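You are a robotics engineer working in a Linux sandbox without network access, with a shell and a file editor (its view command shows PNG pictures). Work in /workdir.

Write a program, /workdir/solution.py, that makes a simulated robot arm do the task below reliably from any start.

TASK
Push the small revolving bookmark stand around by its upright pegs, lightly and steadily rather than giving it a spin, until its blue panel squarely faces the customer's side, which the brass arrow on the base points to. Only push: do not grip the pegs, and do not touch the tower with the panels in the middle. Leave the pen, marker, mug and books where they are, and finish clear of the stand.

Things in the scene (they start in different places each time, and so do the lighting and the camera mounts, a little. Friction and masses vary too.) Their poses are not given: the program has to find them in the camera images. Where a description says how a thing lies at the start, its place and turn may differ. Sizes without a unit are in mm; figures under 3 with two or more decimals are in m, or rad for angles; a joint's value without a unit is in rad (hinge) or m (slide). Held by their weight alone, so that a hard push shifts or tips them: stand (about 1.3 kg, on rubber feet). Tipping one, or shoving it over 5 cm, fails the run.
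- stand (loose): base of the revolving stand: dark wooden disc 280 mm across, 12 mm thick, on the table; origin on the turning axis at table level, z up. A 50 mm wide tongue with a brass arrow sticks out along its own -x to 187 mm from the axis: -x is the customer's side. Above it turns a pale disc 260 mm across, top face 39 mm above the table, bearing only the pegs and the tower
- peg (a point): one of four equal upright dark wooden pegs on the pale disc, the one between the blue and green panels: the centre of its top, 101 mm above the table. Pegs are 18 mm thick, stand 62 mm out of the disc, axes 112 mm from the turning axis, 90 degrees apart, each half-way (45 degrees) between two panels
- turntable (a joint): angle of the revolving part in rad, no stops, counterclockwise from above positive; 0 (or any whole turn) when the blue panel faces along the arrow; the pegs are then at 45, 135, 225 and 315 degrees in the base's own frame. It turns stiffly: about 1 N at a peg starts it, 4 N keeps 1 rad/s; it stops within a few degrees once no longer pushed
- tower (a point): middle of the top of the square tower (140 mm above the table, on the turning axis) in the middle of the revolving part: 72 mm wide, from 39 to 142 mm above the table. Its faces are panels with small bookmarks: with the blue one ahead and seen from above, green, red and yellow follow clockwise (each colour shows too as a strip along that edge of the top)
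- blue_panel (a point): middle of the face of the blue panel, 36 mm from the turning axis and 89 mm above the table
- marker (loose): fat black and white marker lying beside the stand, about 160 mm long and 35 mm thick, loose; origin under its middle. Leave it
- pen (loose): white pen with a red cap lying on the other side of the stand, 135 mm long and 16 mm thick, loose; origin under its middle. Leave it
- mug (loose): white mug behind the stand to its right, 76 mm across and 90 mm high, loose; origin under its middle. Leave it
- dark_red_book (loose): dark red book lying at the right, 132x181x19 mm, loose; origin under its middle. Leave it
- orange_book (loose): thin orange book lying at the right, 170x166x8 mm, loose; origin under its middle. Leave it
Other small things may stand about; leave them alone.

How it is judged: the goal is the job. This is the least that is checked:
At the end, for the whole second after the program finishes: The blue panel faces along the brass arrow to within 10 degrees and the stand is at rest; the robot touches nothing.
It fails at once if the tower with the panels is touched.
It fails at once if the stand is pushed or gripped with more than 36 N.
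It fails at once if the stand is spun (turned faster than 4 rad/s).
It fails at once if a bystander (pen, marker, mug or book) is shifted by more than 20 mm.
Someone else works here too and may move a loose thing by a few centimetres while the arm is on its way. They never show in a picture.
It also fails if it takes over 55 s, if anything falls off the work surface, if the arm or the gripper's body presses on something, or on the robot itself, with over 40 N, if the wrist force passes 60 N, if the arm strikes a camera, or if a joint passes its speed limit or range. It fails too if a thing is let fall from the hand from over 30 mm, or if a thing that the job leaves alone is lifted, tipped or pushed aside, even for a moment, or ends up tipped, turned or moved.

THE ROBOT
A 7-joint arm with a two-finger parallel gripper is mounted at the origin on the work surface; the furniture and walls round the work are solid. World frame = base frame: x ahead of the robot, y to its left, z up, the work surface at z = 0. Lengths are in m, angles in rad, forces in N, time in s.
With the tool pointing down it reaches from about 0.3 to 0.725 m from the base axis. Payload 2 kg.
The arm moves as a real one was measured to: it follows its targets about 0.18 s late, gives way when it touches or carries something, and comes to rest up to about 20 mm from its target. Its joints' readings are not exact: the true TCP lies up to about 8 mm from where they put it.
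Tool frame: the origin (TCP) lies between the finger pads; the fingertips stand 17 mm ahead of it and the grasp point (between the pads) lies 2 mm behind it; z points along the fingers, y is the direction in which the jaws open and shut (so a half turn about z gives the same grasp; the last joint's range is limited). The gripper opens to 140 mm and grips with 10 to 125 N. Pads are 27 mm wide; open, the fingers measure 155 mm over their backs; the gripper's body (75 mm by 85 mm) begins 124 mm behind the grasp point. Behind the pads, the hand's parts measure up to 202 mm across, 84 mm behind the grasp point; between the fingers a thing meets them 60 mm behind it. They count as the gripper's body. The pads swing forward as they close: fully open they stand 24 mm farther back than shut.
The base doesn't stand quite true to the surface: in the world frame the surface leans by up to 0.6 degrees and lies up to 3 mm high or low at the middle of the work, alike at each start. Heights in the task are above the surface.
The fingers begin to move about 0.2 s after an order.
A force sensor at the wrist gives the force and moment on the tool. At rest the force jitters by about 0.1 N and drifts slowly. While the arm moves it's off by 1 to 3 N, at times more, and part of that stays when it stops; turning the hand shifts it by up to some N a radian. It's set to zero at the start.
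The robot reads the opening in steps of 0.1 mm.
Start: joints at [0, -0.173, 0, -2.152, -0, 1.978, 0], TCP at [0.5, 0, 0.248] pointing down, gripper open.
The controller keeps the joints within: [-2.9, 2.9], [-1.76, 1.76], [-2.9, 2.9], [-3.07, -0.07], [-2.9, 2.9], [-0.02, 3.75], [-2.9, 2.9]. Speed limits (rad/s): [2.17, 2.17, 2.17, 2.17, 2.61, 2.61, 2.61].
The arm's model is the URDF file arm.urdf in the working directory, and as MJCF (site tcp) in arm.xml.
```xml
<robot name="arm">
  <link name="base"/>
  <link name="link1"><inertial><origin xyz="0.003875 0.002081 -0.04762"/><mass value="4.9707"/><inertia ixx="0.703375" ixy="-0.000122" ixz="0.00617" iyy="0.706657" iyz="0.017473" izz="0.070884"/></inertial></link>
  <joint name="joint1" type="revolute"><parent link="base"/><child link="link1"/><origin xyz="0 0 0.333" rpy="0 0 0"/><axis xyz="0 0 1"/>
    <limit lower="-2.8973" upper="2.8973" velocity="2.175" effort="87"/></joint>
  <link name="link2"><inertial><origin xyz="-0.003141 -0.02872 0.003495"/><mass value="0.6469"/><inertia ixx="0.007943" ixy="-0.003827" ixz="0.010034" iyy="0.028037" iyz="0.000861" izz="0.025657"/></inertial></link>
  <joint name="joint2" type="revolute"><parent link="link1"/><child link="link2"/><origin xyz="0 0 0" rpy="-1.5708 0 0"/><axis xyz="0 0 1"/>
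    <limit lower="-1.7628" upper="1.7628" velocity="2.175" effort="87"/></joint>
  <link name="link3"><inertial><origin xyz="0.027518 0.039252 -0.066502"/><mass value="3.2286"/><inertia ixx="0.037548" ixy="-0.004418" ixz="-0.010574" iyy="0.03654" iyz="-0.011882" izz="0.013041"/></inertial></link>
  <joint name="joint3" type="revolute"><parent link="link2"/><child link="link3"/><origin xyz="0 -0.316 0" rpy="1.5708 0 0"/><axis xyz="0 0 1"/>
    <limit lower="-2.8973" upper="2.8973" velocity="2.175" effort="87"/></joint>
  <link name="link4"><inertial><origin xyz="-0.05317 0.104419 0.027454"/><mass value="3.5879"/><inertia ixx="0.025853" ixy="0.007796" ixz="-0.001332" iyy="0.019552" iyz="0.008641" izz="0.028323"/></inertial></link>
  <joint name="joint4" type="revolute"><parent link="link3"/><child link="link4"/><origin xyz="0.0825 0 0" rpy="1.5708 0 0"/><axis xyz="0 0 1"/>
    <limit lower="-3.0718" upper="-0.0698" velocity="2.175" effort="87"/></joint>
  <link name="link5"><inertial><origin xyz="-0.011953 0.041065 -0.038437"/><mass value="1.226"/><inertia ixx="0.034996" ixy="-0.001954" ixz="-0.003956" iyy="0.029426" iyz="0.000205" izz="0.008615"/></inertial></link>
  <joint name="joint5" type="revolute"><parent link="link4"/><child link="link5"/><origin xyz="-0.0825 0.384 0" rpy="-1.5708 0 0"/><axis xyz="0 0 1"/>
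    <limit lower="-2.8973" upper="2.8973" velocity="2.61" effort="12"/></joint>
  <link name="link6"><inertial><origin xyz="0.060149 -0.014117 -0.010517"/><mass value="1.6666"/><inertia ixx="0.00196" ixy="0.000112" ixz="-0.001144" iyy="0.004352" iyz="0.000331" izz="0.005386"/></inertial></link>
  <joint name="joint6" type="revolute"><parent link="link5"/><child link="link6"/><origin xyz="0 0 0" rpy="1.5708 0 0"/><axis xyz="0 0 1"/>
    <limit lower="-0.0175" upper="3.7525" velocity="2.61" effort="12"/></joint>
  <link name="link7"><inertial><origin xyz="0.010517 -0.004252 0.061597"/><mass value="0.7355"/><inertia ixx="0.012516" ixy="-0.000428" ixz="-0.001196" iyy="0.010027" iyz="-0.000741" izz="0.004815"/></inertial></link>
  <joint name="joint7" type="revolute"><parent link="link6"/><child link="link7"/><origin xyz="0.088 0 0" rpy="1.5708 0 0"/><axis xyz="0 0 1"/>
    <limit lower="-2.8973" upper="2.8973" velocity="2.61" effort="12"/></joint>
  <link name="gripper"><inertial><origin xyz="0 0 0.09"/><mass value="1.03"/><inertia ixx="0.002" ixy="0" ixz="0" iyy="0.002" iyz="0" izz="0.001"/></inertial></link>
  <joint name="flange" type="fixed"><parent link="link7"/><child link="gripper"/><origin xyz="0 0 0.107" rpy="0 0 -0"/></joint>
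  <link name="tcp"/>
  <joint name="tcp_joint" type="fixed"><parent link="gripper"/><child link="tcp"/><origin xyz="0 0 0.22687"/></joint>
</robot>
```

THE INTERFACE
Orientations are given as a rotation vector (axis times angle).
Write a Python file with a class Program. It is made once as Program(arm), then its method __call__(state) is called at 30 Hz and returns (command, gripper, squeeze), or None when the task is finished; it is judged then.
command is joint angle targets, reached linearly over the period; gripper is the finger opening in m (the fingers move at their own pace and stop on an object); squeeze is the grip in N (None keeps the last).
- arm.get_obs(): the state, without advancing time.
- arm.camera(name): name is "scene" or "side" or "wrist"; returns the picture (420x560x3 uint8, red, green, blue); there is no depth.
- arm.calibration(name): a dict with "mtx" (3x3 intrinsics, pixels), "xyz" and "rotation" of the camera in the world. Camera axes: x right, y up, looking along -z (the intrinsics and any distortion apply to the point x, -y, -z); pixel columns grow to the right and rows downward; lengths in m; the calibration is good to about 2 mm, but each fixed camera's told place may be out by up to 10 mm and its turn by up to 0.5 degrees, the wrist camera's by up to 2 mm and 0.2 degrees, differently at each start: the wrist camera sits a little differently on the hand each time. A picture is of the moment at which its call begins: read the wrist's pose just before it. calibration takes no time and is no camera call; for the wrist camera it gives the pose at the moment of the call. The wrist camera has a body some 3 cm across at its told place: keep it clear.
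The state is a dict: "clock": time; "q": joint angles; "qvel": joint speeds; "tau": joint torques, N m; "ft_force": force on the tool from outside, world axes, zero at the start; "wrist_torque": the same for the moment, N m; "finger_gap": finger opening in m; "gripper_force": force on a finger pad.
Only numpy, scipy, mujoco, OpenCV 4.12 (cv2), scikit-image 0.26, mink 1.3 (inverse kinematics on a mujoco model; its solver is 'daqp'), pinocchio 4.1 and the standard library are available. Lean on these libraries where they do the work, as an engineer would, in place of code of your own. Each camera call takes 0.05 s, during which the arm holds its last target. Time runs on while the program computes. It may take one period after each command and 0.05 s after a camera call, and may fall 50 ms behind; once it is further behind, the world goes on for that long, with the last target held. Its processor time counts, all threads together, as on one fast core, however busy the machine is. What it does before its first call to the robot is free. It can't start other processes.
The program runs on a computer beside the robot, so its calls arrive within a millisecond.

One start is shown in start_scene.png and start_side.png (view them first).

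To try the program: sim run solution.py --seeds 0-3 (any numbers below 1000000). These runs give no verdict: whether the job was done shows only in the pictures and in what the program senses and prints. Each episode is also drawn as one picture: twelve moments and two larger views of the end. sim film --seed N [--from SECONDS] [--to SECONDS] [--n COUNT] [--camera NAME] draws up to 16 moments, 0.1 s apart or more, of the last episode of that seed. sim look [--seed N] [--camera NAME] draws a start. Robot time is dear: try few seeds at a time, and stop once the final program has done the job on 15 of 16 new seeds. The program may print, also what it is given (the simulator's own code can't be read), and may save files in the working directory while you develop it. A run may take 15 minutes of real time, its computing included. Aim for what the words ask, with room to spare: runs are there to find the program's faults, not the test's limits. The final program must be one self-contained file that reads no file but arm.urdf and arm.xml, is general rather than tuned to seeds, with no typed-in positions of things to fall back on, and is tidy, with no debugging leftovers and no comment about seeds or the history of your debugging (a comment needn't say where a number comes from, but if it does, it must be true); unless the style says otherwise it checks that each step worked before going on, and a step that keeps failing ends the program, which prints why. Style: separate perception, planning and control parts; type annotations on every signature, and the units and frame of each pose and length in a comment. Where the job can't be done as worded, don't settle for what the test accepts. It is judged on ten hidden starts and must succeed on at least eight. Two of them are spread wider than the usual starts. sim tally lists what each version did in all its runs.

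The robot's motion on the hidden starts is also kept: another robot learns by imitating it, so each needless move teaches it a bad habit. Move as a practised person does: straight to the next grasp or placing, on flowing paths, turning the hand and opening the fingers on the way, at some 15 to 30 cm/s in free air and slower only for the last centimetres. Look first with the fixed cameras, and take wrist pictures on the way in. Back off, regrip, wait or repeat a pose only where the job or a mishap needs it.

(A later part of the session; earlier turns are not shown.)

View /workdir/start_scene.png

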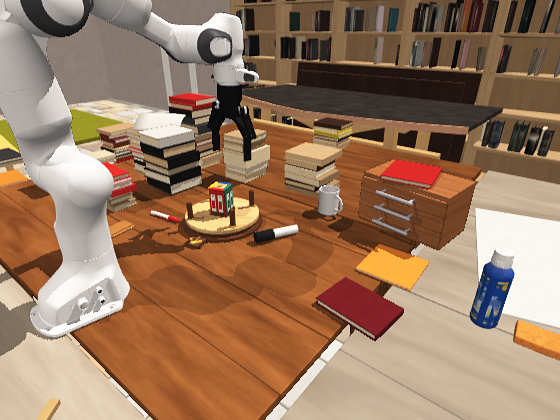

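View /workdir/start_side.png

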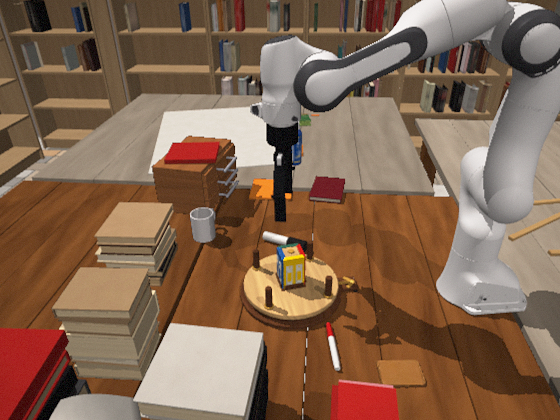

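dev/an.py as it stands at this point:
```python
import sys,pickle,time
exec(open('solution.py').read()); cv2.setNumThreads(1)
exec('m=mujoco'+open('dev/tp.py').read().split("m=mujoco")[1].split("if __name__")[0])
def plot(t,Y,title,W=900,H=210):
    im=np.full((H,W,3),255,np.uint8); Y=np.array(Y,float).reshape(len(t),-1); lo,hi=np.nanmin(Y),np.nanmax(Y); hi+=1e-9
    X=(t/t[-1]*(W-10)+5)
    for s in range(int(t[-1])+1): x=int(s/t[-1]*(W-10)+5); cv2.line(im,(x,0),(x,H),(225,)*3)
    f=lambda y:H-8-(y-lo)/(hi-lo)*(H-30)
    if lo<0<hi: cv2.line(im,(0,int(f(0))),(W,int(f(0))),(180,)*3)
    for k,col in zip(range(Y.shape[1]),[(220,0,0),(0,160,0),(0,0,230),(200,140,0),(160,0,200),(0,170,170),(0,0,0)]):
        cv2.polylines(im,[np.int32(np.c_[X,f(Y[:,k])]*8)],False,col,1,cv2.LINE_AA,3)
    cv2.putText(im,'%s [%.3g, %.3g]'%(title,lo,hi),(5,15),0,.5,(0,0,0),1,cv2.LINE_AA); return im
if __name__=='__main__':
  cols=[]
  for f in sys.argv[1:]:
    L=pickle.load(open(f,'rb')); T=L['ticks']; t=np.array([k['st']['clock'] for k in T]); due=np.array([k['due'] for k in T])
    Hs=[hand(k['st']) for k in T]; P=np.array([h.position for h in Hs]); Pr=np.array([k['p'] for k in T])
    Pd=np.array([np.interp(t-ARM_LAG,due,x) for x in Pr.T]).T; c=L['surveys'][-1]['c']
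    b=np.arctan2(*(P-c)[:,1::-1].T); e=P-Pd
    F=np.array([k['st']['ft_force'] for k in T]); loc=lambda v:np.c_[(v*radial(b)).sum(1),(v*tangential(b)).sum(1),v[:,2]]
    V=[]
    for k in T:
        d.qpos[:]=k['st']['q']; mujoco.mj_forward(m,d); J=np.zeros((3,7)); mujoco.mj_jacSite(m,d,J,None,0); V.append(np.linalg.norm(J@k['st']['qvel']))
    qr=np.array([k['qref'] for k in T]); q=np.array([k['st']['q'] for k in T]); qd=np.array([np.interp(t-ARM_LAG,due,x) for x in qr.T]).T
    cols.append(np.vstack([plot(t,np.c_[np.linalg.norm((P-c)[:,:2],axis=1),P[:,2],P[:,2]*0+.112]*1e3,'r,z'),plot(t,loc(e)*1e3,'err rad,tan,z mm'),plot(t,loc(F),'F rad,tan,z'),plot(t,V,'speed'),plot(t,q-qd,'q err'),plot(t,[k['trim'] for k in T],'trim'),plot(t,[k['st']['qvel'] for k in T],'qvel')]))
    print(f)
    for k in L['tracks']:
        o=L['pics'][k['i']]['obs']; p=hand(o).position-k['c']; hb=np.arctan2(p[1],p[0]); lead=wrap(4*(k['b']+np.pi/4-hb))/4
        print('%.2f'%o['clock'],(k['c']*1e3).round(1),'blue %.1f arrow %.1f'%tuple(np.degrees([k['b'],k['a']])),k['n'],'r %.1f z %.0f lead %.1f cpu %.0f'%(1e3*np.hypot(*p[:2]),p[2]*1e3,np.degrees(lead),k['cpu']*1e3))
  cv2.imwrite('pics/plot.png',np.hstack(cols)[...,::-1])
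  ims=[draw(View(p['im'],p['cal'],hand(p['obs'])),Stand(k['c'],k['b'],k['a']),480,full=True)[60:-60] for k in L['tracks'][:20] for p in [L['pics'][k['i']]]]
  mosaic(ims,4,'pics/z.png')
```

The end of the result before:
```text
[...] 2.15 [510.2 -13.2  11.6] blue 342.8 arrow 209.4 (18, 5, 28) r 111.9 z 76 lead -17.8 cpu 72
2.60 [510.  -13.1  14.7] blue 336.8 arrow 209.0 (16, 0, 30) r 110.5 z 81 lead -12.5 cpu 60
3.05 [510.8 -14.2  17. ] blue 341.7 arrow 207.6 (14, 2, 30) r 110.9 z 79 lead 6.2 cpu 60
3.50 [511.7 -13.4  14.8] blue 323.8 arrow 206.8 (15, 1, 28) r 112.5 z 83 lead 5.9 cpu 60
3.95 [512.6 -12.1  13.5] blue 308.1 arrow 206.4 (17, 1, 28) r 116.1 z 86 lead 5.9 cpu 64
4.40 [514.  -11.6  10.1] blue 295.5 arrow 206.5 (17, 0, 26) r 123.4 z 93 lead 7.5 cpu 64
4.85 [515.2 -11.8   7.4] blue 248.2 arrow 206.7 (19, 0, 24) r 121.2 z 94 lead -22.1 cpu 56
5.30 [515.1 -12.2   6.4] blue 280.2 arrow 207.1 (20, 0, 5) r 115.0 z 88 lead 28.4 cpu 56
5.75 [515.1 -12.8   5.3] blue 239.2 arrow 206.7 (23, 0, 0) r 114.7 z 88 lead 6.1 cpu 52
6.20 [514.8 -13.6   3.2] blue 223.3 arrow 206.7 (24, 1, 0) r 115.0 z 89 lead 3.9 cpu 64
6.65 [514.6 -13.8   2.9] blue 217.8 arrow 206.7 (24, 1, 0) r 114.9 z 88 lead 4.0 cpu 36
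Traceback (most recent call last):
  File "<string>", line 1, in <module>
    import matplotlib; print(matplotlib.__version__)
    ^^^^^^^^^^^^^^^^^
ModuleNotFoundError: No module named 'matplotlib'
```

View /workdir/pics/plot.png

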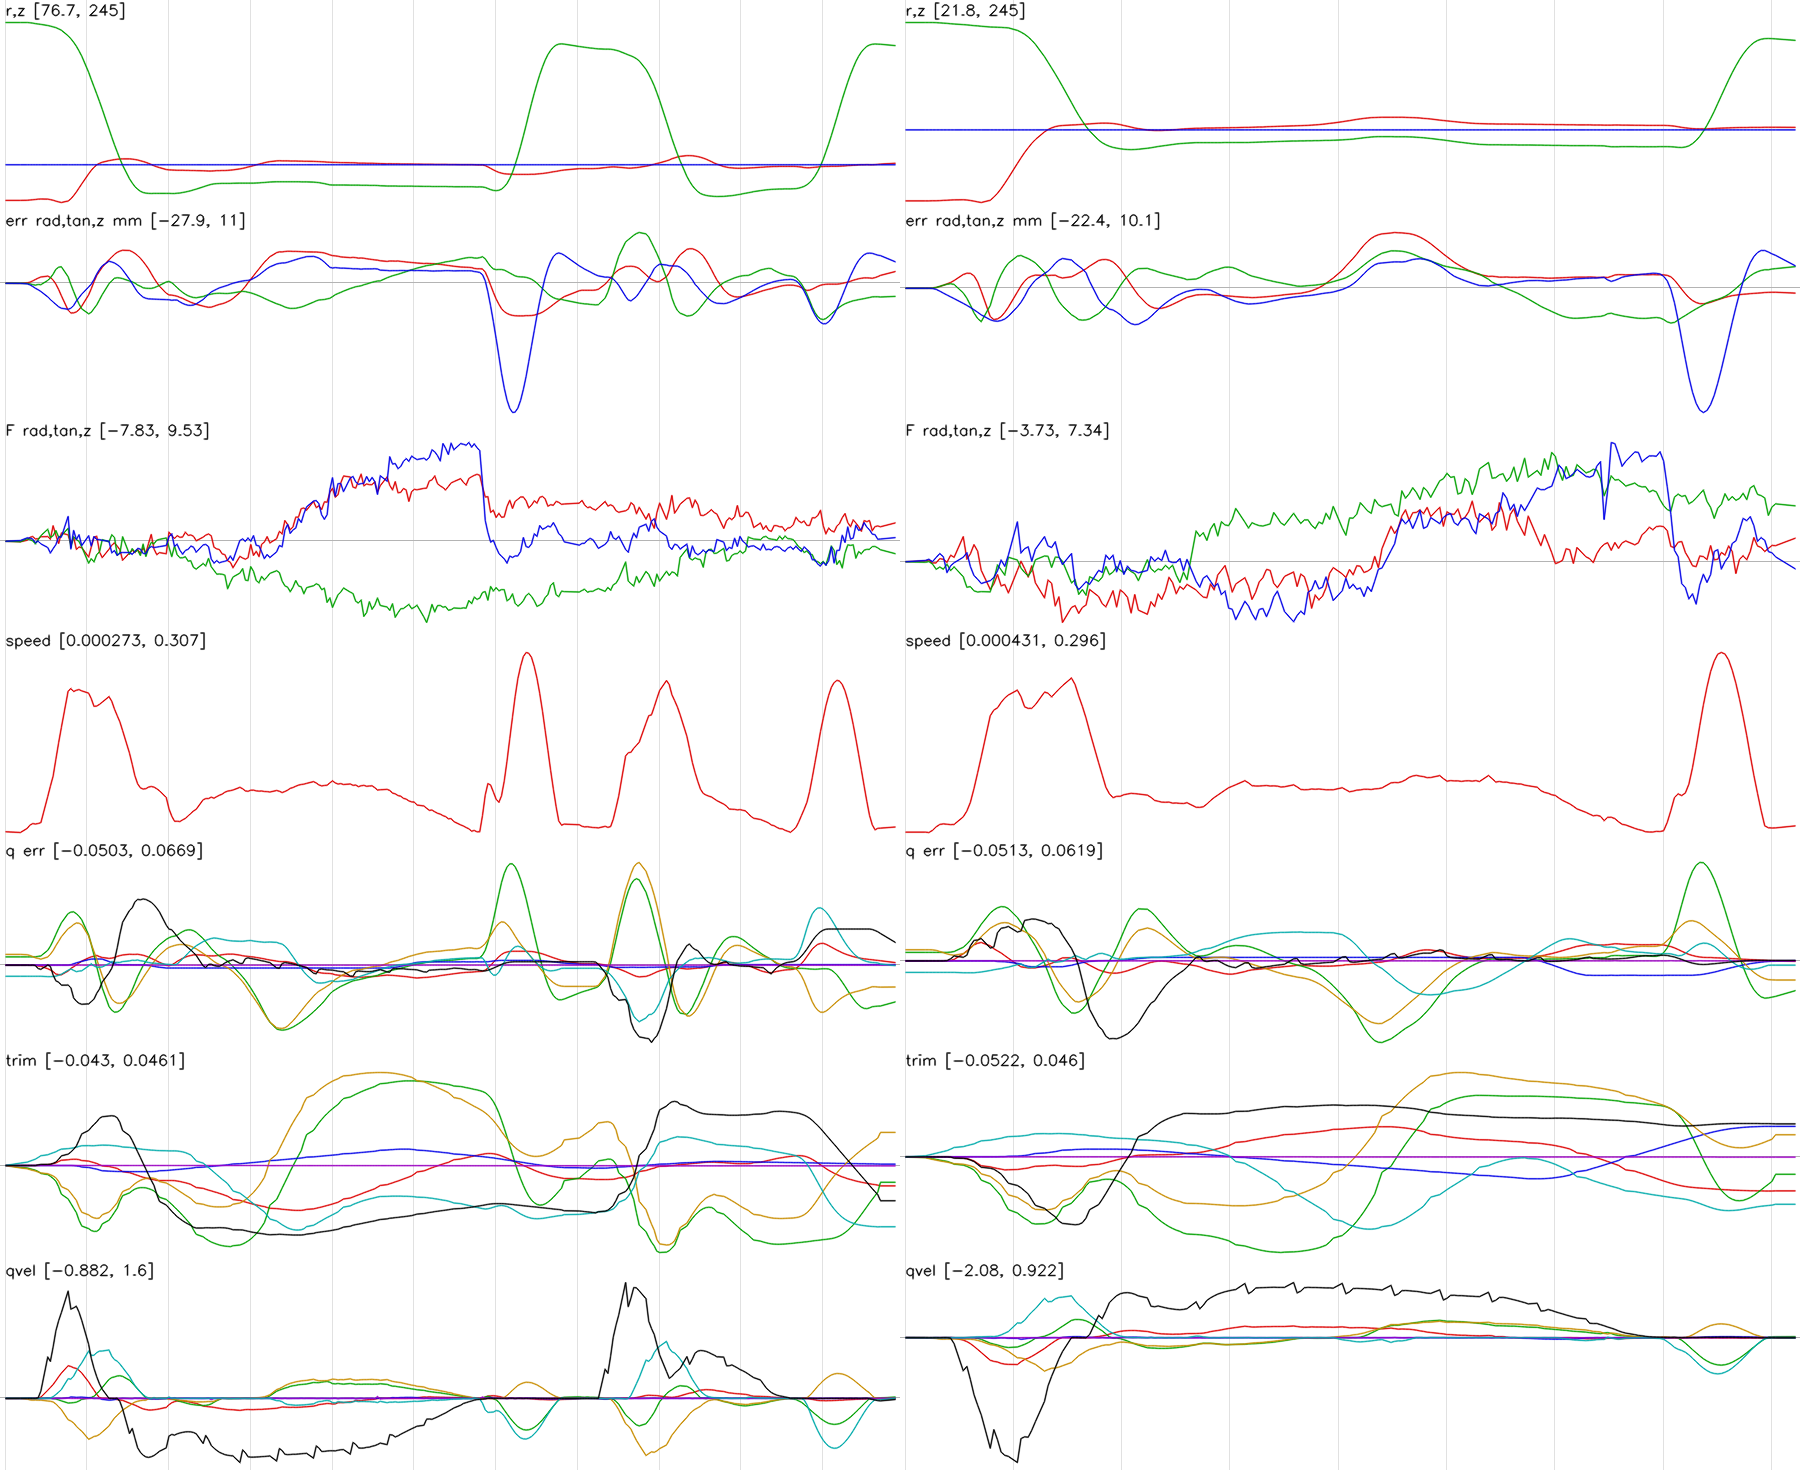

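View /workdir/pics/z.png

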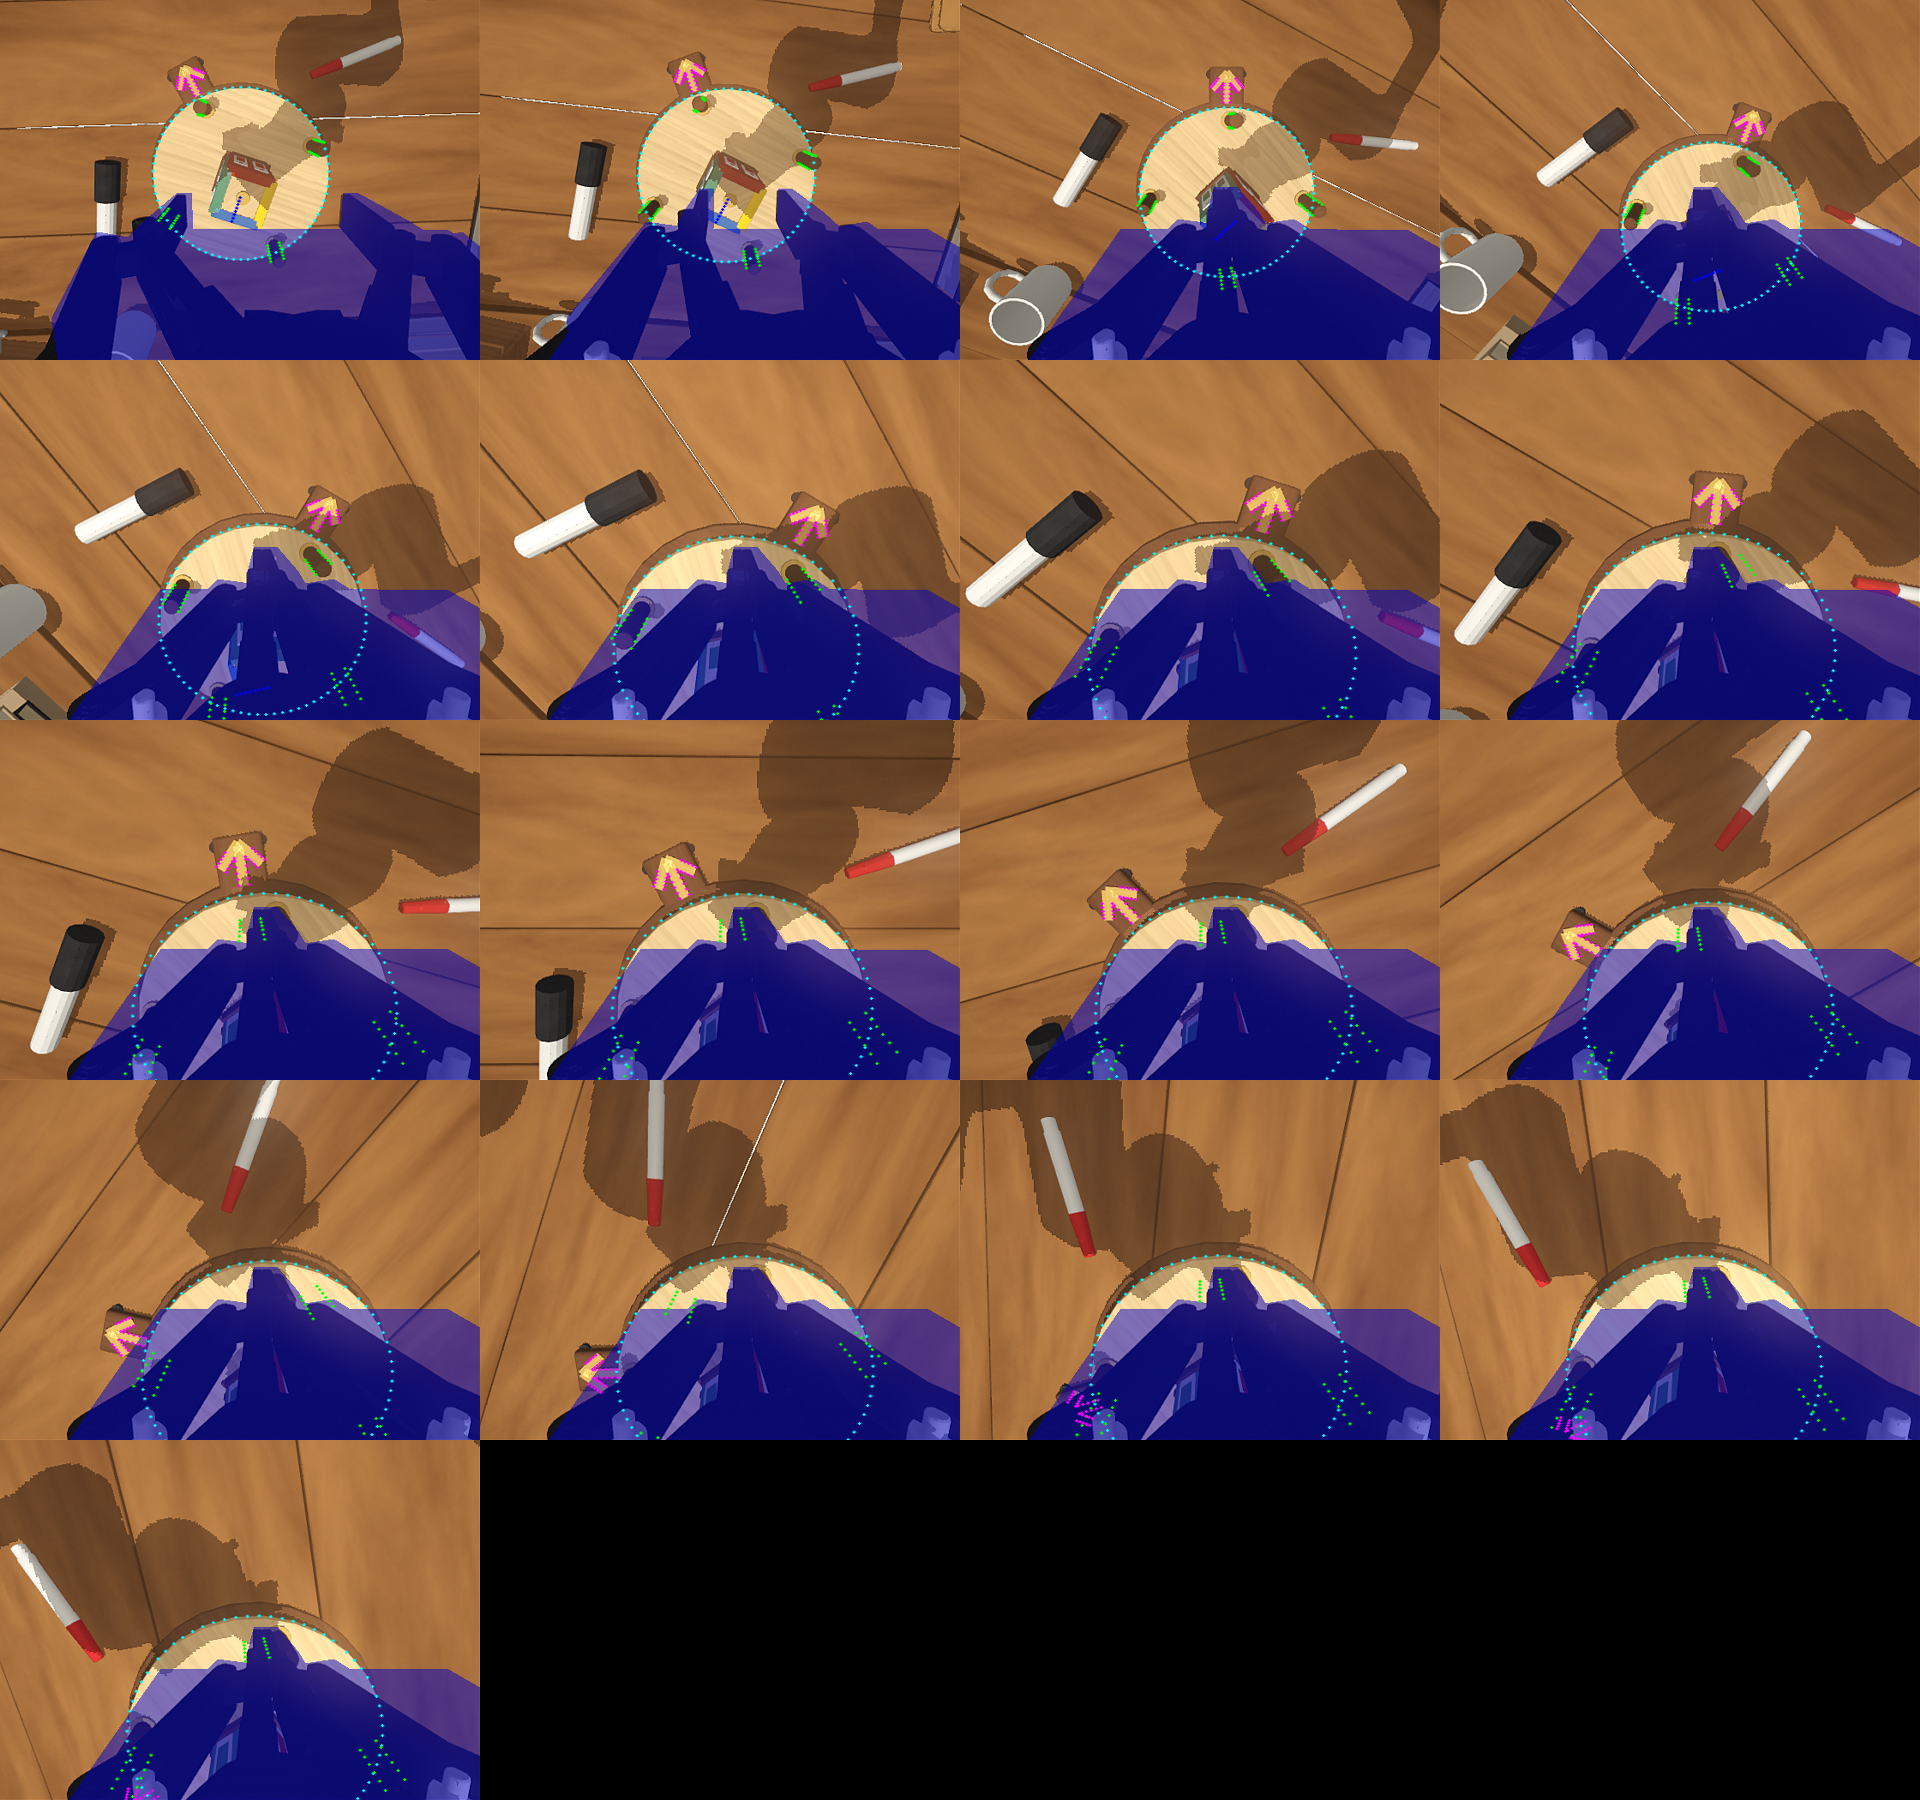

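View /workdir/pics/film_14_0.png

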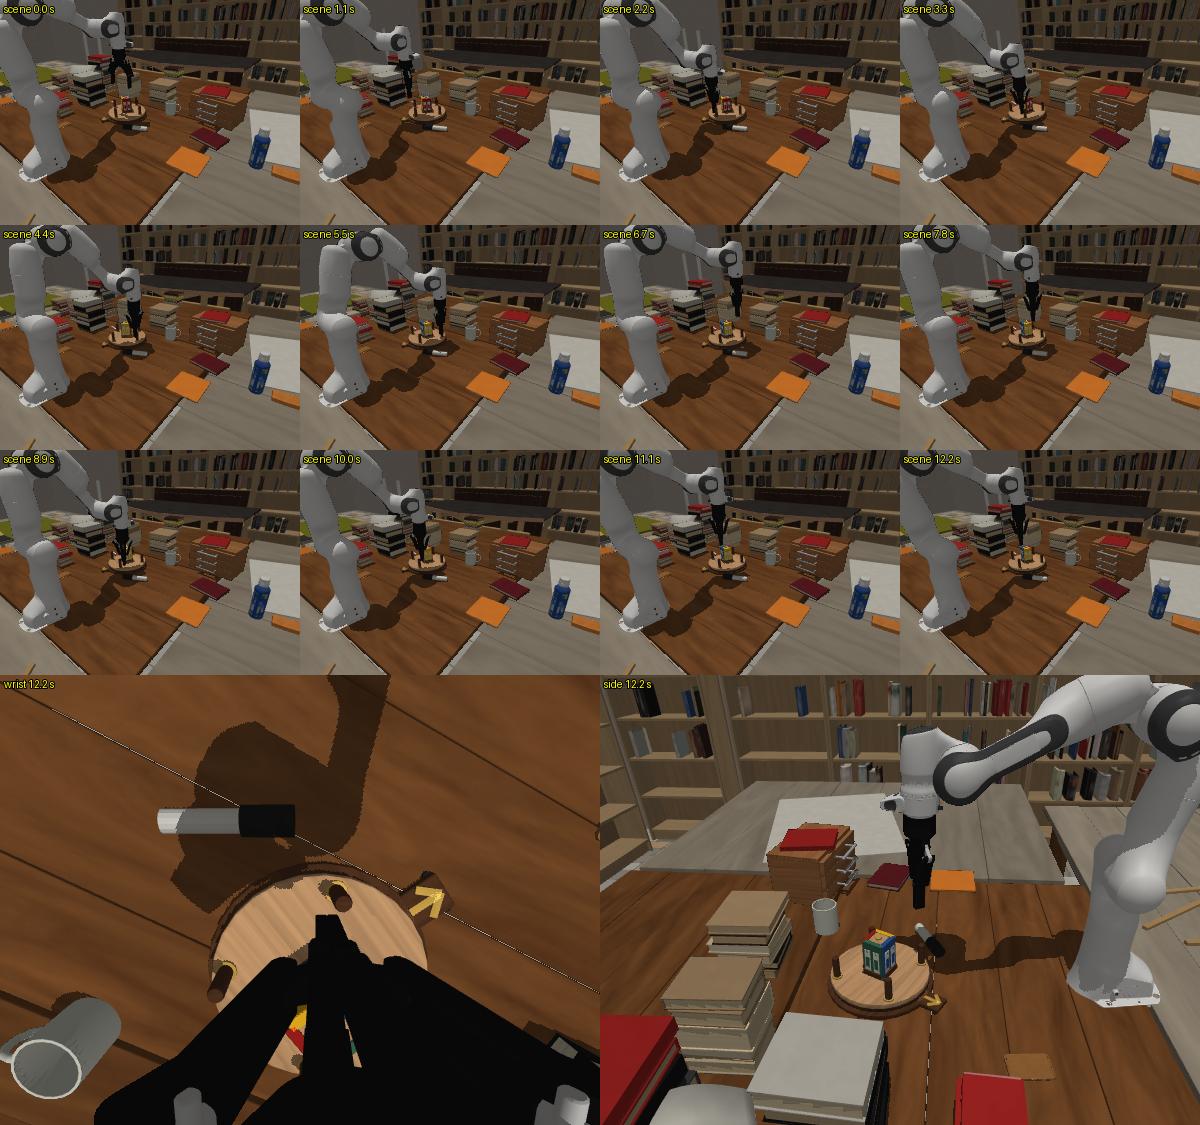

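```bash
cd /workdir; cat > dev/ident.py <<'E'
import sys; exec(open('dev/an.py').read().split("if __name__=='__main__':\n  cols")[0])
np.set_printoptions(precision=3,suppress=True,linewidth=160)
def load(f):
    T=pickle.load(open(f,'rb'))['ticks'][:-1]; t=np.array([k['st']['clock'] for k in T]); q=np.array([k['st']['q'] for k in T]); v=np.array([k['st']['qvel'] for k in T]); u=np.array([k['cmd'] for k in T]); tau=np.array([k['st']['tau'] for k in T]); F=np.array([k['st']['ft_force'] for k in T])
    # command k is reached at t[k+1], ramp over last period
    tt=[];uu=[]
    for k in range(1,len(t)-1): tt+=[t[k+1]-PERIOD+1e-6,t[k+1]]; uu+=[u[k-1],u[k]]
    return t,q,v,np.array(tt),np.array(uu),tau,F
if __name__=='__main__':
  D=[load(f) for f in sys.argv[1:]]
  for delay in (0,.02,.04,.06):
    print('delay',delay)
    for j in range(7):
        A=[];b=[]
        for t,q,v,tt,uu,tau,F in D:
            e=np.interp(t-delay,tt,uu[:,j])-q[:,j]; a=np.gradient(v[:,j],t); ok=(abs(v[:,j])>.02)
            A.append(np.c_[v[:,j],np.sign(v[:,j]),a,t*0+1][ok]); b.append(e[ok])
        A=np.vstack(A);b=np.concatenate(b)
        if len(b)<10: continue
        x=np.linalg.lstsq(A,b,rcond=None)[0]; print(j+1,len(b),x,'rms %.4f of %.4f'%((A@x-b).std(),b.std()))
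  cols=[]
  for t,q,v,tt,uu,tau,F in D[:2]:
    cols.append(np.vstack([plot(t,np.c_[np.interp(t,tt,uu[:,j])-q[:,j]-.16*v[:,j],v[:,j]*.1],'j%d: e-0.16v, v/10'%(j+1)) for j in range(7)]))
  cv2.imwrite('pics/plot.png',np.hstack(cols)[...,::-1])
E
python dev/ident.py data/run_569_35.pkl data/run_514_-22.pkl
```

View /workdir/pics/plot.png

```text
delay 0
1 270 [ 0.167  0.012  0.016 -0.003] rms 0.0070 of 0.0365
2 355 [ 0.12   0.037  0.025 -0.005] rms 0.0180 of 0.0628
3 13 [-0.649  0.01   0.014 -0.01 ] rms 0.0035 of 0.0036
4 383 [0.186 0.026 0.023 0.004] rms 0.0138 of 0.0674
6 256 [ 0.175  0.02   0.016 -0.004] rms 0.0090 of 0.0759
7 357 [ 0.185  0.026  0.01  -0.002] rms 0.0157 of 0.1565
delay 0.02
1 270 [ 0.148  0.011  0.013 -0.003] rms 0.0067 of 0.0331
2 355 [ 0.11   0.036  0.021 -0.005] rms 0.0177 of 0.0592
3 13 [-0.678  0.011  0.013 -0.011] rms 0.0035 of 0.0036
4 383 [0.169 0.025 0.02  0.004] rms 0.0133 of 0.0623
6 256 [ 0.158  0.018  0.013 -0.006] rms 0.0078 of 0.0686
7 357 [ 0.163  0.026  0.008 -0.002] rms 0.0114 of 0.1396
delay 0.04
1 270 [ 0.13   0.011  0.011 -0.003] rms 0.0064 of 0.0300
2 355 [ 0.1    0.034  0.018 -0.006] rms 0.0175 of 0.0558
3 13 [-0.702  0.011  0.013 -0.011] rms 0.0034 of 0.0035
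4 383 [0.152 0.024 0.017 0.004] rms 0.0130 of 0.0575
6 256 [ 0.141  0.017  0.011 -0.007] rms 0.0070 of 0.0617
7 357 [ 0.142  0.024  0.006 -0.002] rms 0.0084 of 0.1237
delay 0.06
1 270 [ 0.114  0.01   0.009 -0.003] rms 0.0062 of 0.0272
2 355 [ 0.088  0.033  0.015 -0.006] rms 0.0173 of 0.0526
3 13 [-0.715  0.011  0.013 -0.011] rms 0.0034 of 0.0035
4 383 [0.138 0.023 0.014 0.004] rms 0.0128 of 0.0533
6 256 [ 0.125  0.016  0.008 -0.007] rms 0.0062 of 0.0554
7 357 [ 0.125  0.022  0.004 -0.002] rms 0.0045 of 0.1097
```

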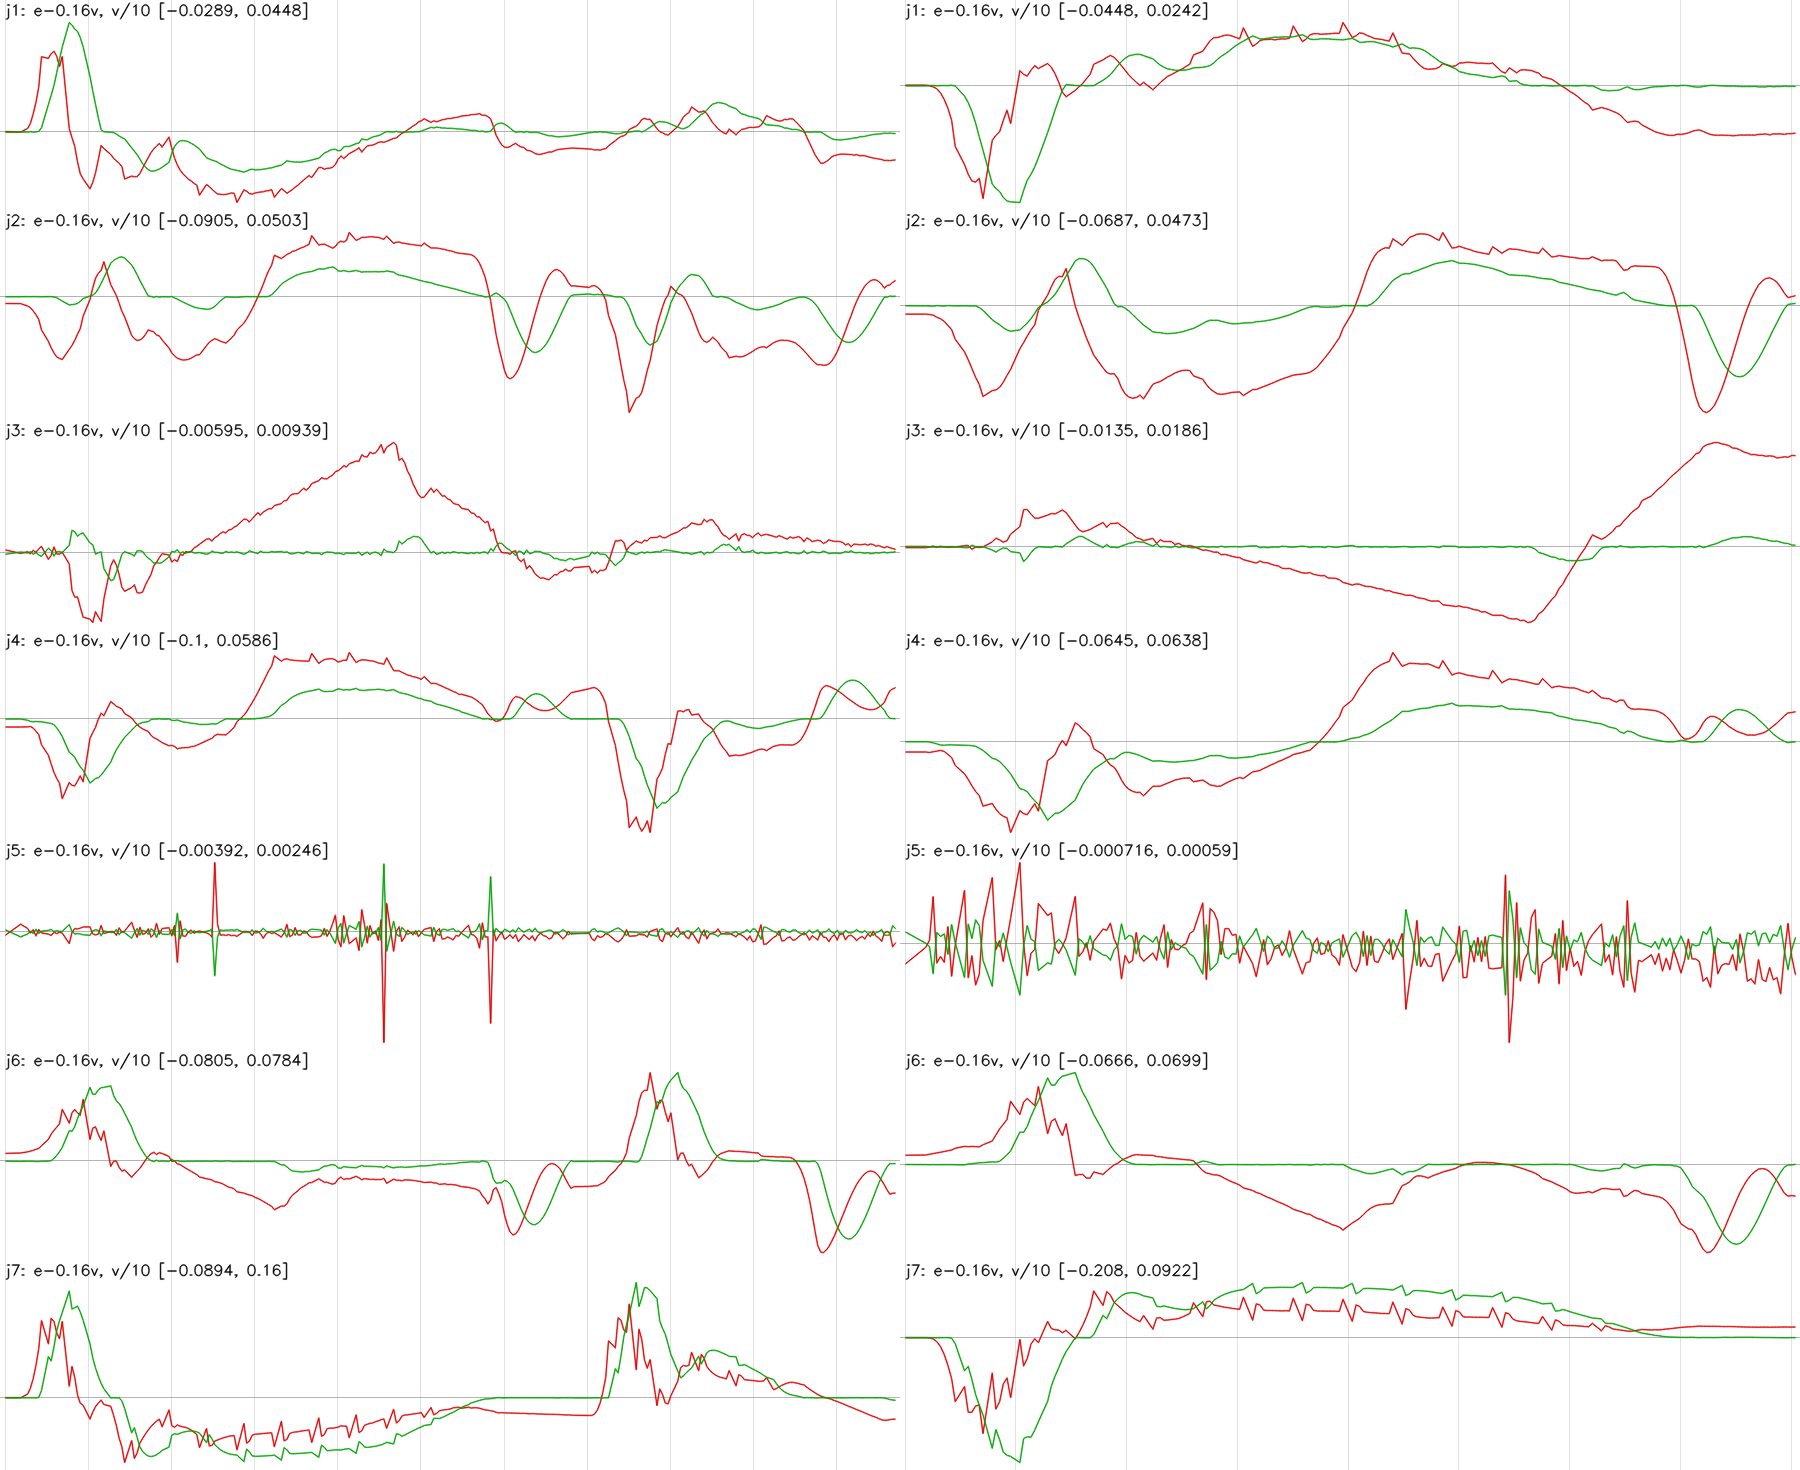

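```bash
cd /workdir; cat > dev/ident2.py <<'E'
import sys; exec(open('dev/ident.py').read().split("if __name__=='__main__':\n  D")[0])
D=[load(f) for f in sys.argv[1:]]
Kq=np.array([40,30,50,25,35,25,10.]);Dq=np.array([4,6,5,5,3,2,1.])
for delay in (.05,.065,.08):
 for back in (.227,0):
  A=[];b=[];jj=[]
  for t,q,v,tt,uu,tau,F in D:
    e=np.array([np.interp(t-delay,tt,uu[:,j]) for j in range(7)]).T-q; a=np.gradient(v,t,axis=0)
    for k in range(3,len(t)-3):
        d.qpos[:]=q[k]; d.qvel[:]=0; mujoco.mj_forward(m,d); M=np.zeros((7,7)); mujoco.mj_fullM(m,d,M) if False else None
        Ma=np.zeros(7); mujoco.mj_mulM(m,d,Ma,a[k])
        if d.site_xpos[0,2]<.1: continue
        Jv=np.zeros((3,7));Jw=np.zeros((3,7)); mujoco.mj_jac(m,d,Jv,Jw,d.site_xpos[0]-back*d.site_xmat[0].reshape(3,3)[:,2],m.site_bodyid[0])
        for j in (0,1,3,5,6):
            if abs(v[k,j])>.03:
                f=np.zeros(7); f[j]=-np.sign(v[k,j]); g=np.zeros(7); g[j]=1
                A.append([Kq[j]*e[k,j],-Dq[j]*v[k,j],(Jv.T@Jv@e[k])[j],(Jw.T@Jw@e[k])[j],-(Jv.T@Jv@v[k])[j],-(Jw.T@Jw@v[k])[j],*f[[0,1,3,5,6]],*g[[1,3,5]],-Ma[j]]); jj.append(j)
  A=np.array(A); x=np.linalg.lstsq(A[:,1:],-A[:,0],rcond=None)[0]; r=A[:,1:]@x+A[:,0]
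  print(delay,back,len(A),'rms %.3f'%r.std(),'Dq %.2f Kx %.0f Kr %.1f Dx %.1f Dr %.2f'%tuple(x[:5]),'fric',x[5:10],'g',x[10:13],'M',x[13:])
E
python dev/ident2.py data/run_569_35.pkl data/run_514_-22.pkl
```

```text
0.05 0.227 578 rms 0.244 Dq 1.15 Kx 183 Kr 11.5 Dx 12.5 Dr 1.48 fric [0.72  0.823 0.852 0.655 0.613] g [ 1.015 -0.827 -0.001] M [0.672]
0.05 0 578 rms 0.279 Dq 1.09 Kx 50 Kr 11.5 Dx -2.9 Dr 1.48 fric [0.616 0.514 0.633 0.744 0.668] g [ 0.491 -0.414  0.066] M [0.391]
0.065 0.227 578 rms 0.218 Dq 1.09 Kx 154 Kr 12.2 Dx 7.3 Dr 1.42 fric [0.629 0.768 0.739 0.604 0.535] g [ 0.933 -0.755  0.031] M [0.546]
0.065 0 578 rms 0.240 Dq 1.04 Kx 50 Kr 15.0 Dx -3.5 Dr 1.77 fric [0.522 0.508 0.571 0.689 0.624] g [ 0.534 -0.439  0.08 ] M [0.363]
0.08 0.227 578 rms 0.207 Dq 1.02 Kx 108 Kr 9.5 Dx 1.3 Dr 0.98 fric [0.58  0.67  0.643 0.548 0.438] g [ 0.742 -0.584  0.072] M [0.403]
0.08 0 578 rms 0.218 Dq 0.97 Kx 39 Kr 14.5 Dx -5.1 Dr 1.54 fric [0.478 0.487 0.528 0.622 0.539] g [ 0.488 -0.379  0.102] M [0.305]
```

```bash
cd /workdir; cat > dev/armsim.py <<'E'
import numpy as np, mujoco
Kq=np.array([40,30,50,25,35,25,10.]);Dq=np.array([4,6,5,5,3,2,1.])
class Sim:
    """p: delay,kq,dq,Kx,Kr,Dx,Dr,back,fric7,g2,g4,g6"""
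    def __init__(s,p,q0,dt=.004):
        s.m=mujoco.MjModel.from_xml_path('/workdir/arm.xml'); s.d=mujoco.MjData(s.m); s.p=p; m=s.m
        m.opt.gravity[:]=0; m.opt.timestep=dt; m.dof_frictionloss[:]=np.abs(p[8:15]); m.dof_damping[:]=Dq*abs(p[2]); m.dof_solimp[:,:2]=.99; m.dof_solref[:,0]=.008
        s.d.qpos[:]=q0; s.J=np.zeros((6,7)); s.Js=np.zeros((3,7)); s.g=np.zeros(7); s.g[[1,3,5]]=p[15:18]
        s.Kx=np.repeat(p[3:5],3); s.Dx=np.repeat(p[5:7],3)
    def step(s,u,F):
        m,d,p,J=s.m,s.d,s.p,s.J; mujoco.mj_step1(m,d)
        mujoco.mj_jac(m,d,J[:3],J[3:],d.site_xpos[0]-p[7]*d.site_xmat[0][2::3],8); mujoco.mj_jacSite(m,d,s.Js,None,0)
        e=u-d.qpos; d.qfrc_applied[:]=p[1]*Kq*e+J.T@(s.Kx*(J@e)-s.Dx*(J@d.qvel))+s.g+s.Js.T@F; mujoco.mj_step2(m,d)
E
cat > dev/ident3.py <<'E'
import sys; exec(open('dev/ident.py').read().split("if __name__=='__main__':\n  D")[0]); exec(open('dev/armsim.py').read())
D=[load(f) for f in sys.argv[1:]]; PRE=[]
for t,q,v,tt,uu,tau,F in D:
    z=np.array([hand(dict(q=x,finger_gap=0)).position[2] for x in q]); low=z<.12; Fb=np.array([np.interp(t,t[~low],np.convolve(x,np.ones(5)/5,'same')[~low]) for x in F.T]).T
    ts=np.arange(0,t[-1],.004); Fc=(F-Fb)*low[:,None]; PRE.append((ts,np.array([np.interp(ts,t,x) for x in Fc.T]).T,low))
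def res(p):
    R=[]
    for (t,q,v,tt,uu,tau,F),(ts,Fc,low) in zip(D,PRE):
        S=Sim(p,q[0]); U=np.array([np.interp(ts-p[0],tt,x) for x in uu.T]).T; Q=[]
        for u,f in zip(U,Fc): Q.append(S.d.qpos.copy()); S.step(u,f)
        Q=np.array([np.interp(t,ts,x) for x in np.array(Q).T]).T; R.append((Q-q)*np.where(low,.5,1)[:,None])
    return np.vstack(R)
p0=np.array([.06,1,1,400,15,37,2,.227,1,1,1,1,.7,.7,.5,1,-.8,0]); sc=np.array([.02,.3,.3,200,5,15,1,.1]+[.5]*10)
print(res(p0).std(0))
r=least_squares(lambda x:np.r_[res(p0+(x-10)*sc).ravel(),(x-10)*.01],np.ones(18)*10,diff_step=3e-3,max_nfev=14); p=p0+(r.x-10)*sc; print(p,res(p).std(0)); np.save('dev/p.npy',p)
E
time OMP_NUM_THREADS=1 python dev/ident3.py data/run_569_35.pkl data/run_514_-22.pkl
```

```text
[0.002 0.002 0.001 0.002 0.001 0.002 0.003]
[  0.077   1.318   1.293 431.759  13.821  34.362   1.627   0.19    0.94    1.25    0.882   1.115   0.665   0.701   0.528   1.969  -1.42    0.033] [0.001 0.001 0.001 0.001 0.    0.001 0.001]

real	0m44.095s
user	0m43.752s
sys	0m0.313s
```

```bash
cd /workdir; cat > dev/tune.py <<'E'
exec(open('dev/ident.py').read().split("if __name__=='__main__':\n  D")[0]); exec(open('dev/armsim.py').read())
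P=np.load('dev/p.npy'); Q0=np.array([0,-.169,0,-2.153,0,1.978,0])
FR=np.array([.95,1.25,.9,1.1,.65,.7,.5])
class S2(Servo):
    def targets(s,pose,due,st):
        g=s.G; prev=s._history[-1] if s._history else None; s.TRIM_GAIN=g['ki']
        u=super().targets(pose,due,st); q=s._planned.q
        if prev is None: s.v=np.zeros(7); s.a=np.zeros(7); return u
        dt=due-prev[0]; v=(q-prev[1])/dt; s.a+=.5*((v-s.v)/dt-s.a); s.v=v
        times,joints=(np.array(c) for c in zip(*s._history)); e=np.array([np.interp(st['clock']-ARM_LAG,times,j) for j in joints.T])-st['q']
        J=s._planned.get_frame_jacobian('tcp','site').copy(); J[:3]+=np.cross(J[3:].T,[0,0,-.19]).T
        K=np.diag(1.3*Kq)+J.T@np.diag([430]*3+[14]*3)@J
        tau=g['ff']*FR*np.tanh((v+g['le']*e)/g['v0'])+g['m']*s._planned.get_inertia_matrix()@s.a
        return u+np.linalg.solve(K,tau)+g['kp']*e
def run(G,c,blue,arrow,p=P):
    S=Sim(p,Q0,1/240); sv=S2(Q0); sv.G=G; stand=Stand(np.array([*c,0]),np.radians(blue),np.radians(arrow))
    h=hand(dict(q=Q0,finger_gap=0)); sk=Stroke(Pose(h.position,np.pi),stand); t=0; hist=[(-1,Q0)]; log=[]; peg=sk.peg; done=None; due=0; k=0; F=np.zeros(3); R=[]
    def adv(n,u0,u1):
        nonlocal t
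        for i in range(n):
            t+=1/240; hist.append((t,u0+(u1-u0)*(i+1)/n)); S.step(hist[max(-len(hist),-1-round(p[0]*240))][1],F)
    u=Q0
    while t<15:
        k+=1; per=11 if sk.is_down else 6
        if k%per==0: adv(12,u,u)
        nd=t+PERIOD+(.025 if (k+1)%per==0 else 0); pose=sk.advance(nd-due); due=nd; R.append((due,*pose.position))
        st=dict(clock=t,q=S.d.qpos.copy(),finger_gap=0); un=sv.targets(pose,due,st); adv(8,u,un); u=un
        pos=hand(dict(q=S.d.qpos,finger_gap=0)).position; sk.carry_peg(pos); rate=abs(sk.peg-peg)*30; peg=sk.peg; b=sk.bearing_of(pos)
        F=.5*F-.5*sk.sense*tangential(b)*(1+3*min(rate,.8))*(rate>0)
        log.append((t,np.hypot(*(pos-stand.centre)[:2])-.112,pos[2]-PUSH_HEIGHT,sk.is_down,sk.shortfall(pos),np.linalg.norm(S.Js@S.d.qvel),abs(S.d.qvel[6])))
        if sk.is_complete:
            done=done or t
            if t>done+.3: break
    return np.array(log,float),sk
CASES=[((.569,.035),50,154),((.514,-.022),341,207),((.468,-.15),3,158),((.59,-.088),114,175),((.58,.03),-20,158),((.45,.06),280,180)]
def ev(G,p=P):
    o=[]
    for c in CASES:
        L,sk=run(G,*c,p); dn=L[:,3]>0; o.append([abs(L[dn,1]).max()*1e3,L[dn,2].min()*1e3,L[dn,2].max()*1e3,np.degrees(L[:,4].min()),np.abs(np.diff(L[dn,5],2)).mean()*1e3,L[:,6].max()])
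    o=np.array(o); return 'rad %.1f z %.1f %.1f end %.1f..%.1f rough %.2f q7 %.2f'%(o[:,0].max(),o[:,1].min(),o[:,2].max(),o[:,3].min(),o[:,3].max(),o[:,4].mean(),o[:,5].max())
if __name__=='__main__':
  for ki,kp,ff,v0,le,mm in [(2,0,0,.02,0,0),(3,1,0,.02,0,0),(3,2,0,.02,0,0),(2,0,1,.02,0,0),(2,.5,1,.02,0,0),(2,1,1,.02,0,0),(2,.5,1,.02,0,.7),(2,1,.9,.03,0,.7),(2,.5,.9,.03,3,0),(2,.5,.9,.03,3,.7),(1,1,.9,.03,3,.7),(3,1,.9,.03,3,0)]:
    G=dict(ki=ki,kp=kp,ff=ff,v0=v0,le=le,m=mm); print(G,ev(G))
E
OMP_NUM_THREADS=1 python dev/tune.py
```

```text
{'ki': 2, 'kp': 0, 'ff': 0, 'v0': 0.02, 'le': 0, 'm': 0} rad 8.7 z -9.0 5.1 end -1.4..-0.2 rough 2.61 q7 2.25
{'ki': 3, 'kp': 1, 'ff': 0, 'v0': 0.02, 'le': 0, 'm': 0} rad 6.3 z -7.6 5.8 end -1.2..-0.2 rough 3.58 q7 2.30
{'ki': 3, 'kp': 2, 'ff': 0, 'v0': 0.02, 'le': 0, 'm': 0} rad 1495.5 z -623.9 1268.0 end -4680.2..-651.3 rough 9314.40 q7 97.54
{'ki': 2, 'kp': 0, 'ff': 1, 'v0': 0.02, 'le': 0, 'm': 0} rad 4.7 z -3.9 3.7 end -1.0..1.0 rough 2.62 q7 2.21
{'ki': 2, 'kp': 0.5, 'ff': 1, 'v0': 0.02, 'le': 0, 'm': 0} rad 4.3 z -2.6 2.6 end -0.5..1.5 rough 2.64 q7 2.26
{'ki': 2, 'kp': 1, 'ff': 1, 'v0': 0.02, 'le': 0, 'm': 0} rad 3.6 z -2.8 3.3 end -0.3..1.1 rough 2.95 q7 2.31
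{'ki': 2, 'kp': 0.5, 'ff': 1, 'v0': 0.02, 'le': 0, 'm': 0.7} rad 4.2 z -2.8 7.4 end -0.5..1.5 rough 2.54 q7 2.23
{'ki': 2, 'kp': 1, 'ff': 0.9, 'v0': 0.03, 'le': 0, 'm': 0.7} rad 4.0 z -5.1 6.4 end -0.3..1.1 rough 3.08 q7 2.28
{'ki': 2, 'kp': 0.5, 'ff': 0.9, 'v0': 0.03, 'le': 3, 'm': 0} rad 4.7 z -2.8 2.5 end -0.3..0.9 rough 2.68 q7 2.26
{'ki': 2, 'kp': 0.5, 'ff': 0.9, 'v0': 0.03, 'le': 3, 'm': 0.7} rad 4.6 z -3.3 7.0 end -0.4..0.8 rough 2.57 q7 2.23
{'ki': 1, 'kp': 1, 'ff': 0.9, 'v0': 0.03, 'le': 3, 'm': 0.7} rad 3.7 z -4.8 5.3 end -0.4..1.2 rough 3.03 q7 2.28
{'ki': 3, 'kp': 1, 'ff': 0.9, 'v0': 0.03, 'le': 3, 'm': 0} rad 3.7 z -3.1 3.7 end -0.8..0.3 rough 3.37 q7 2.31
```

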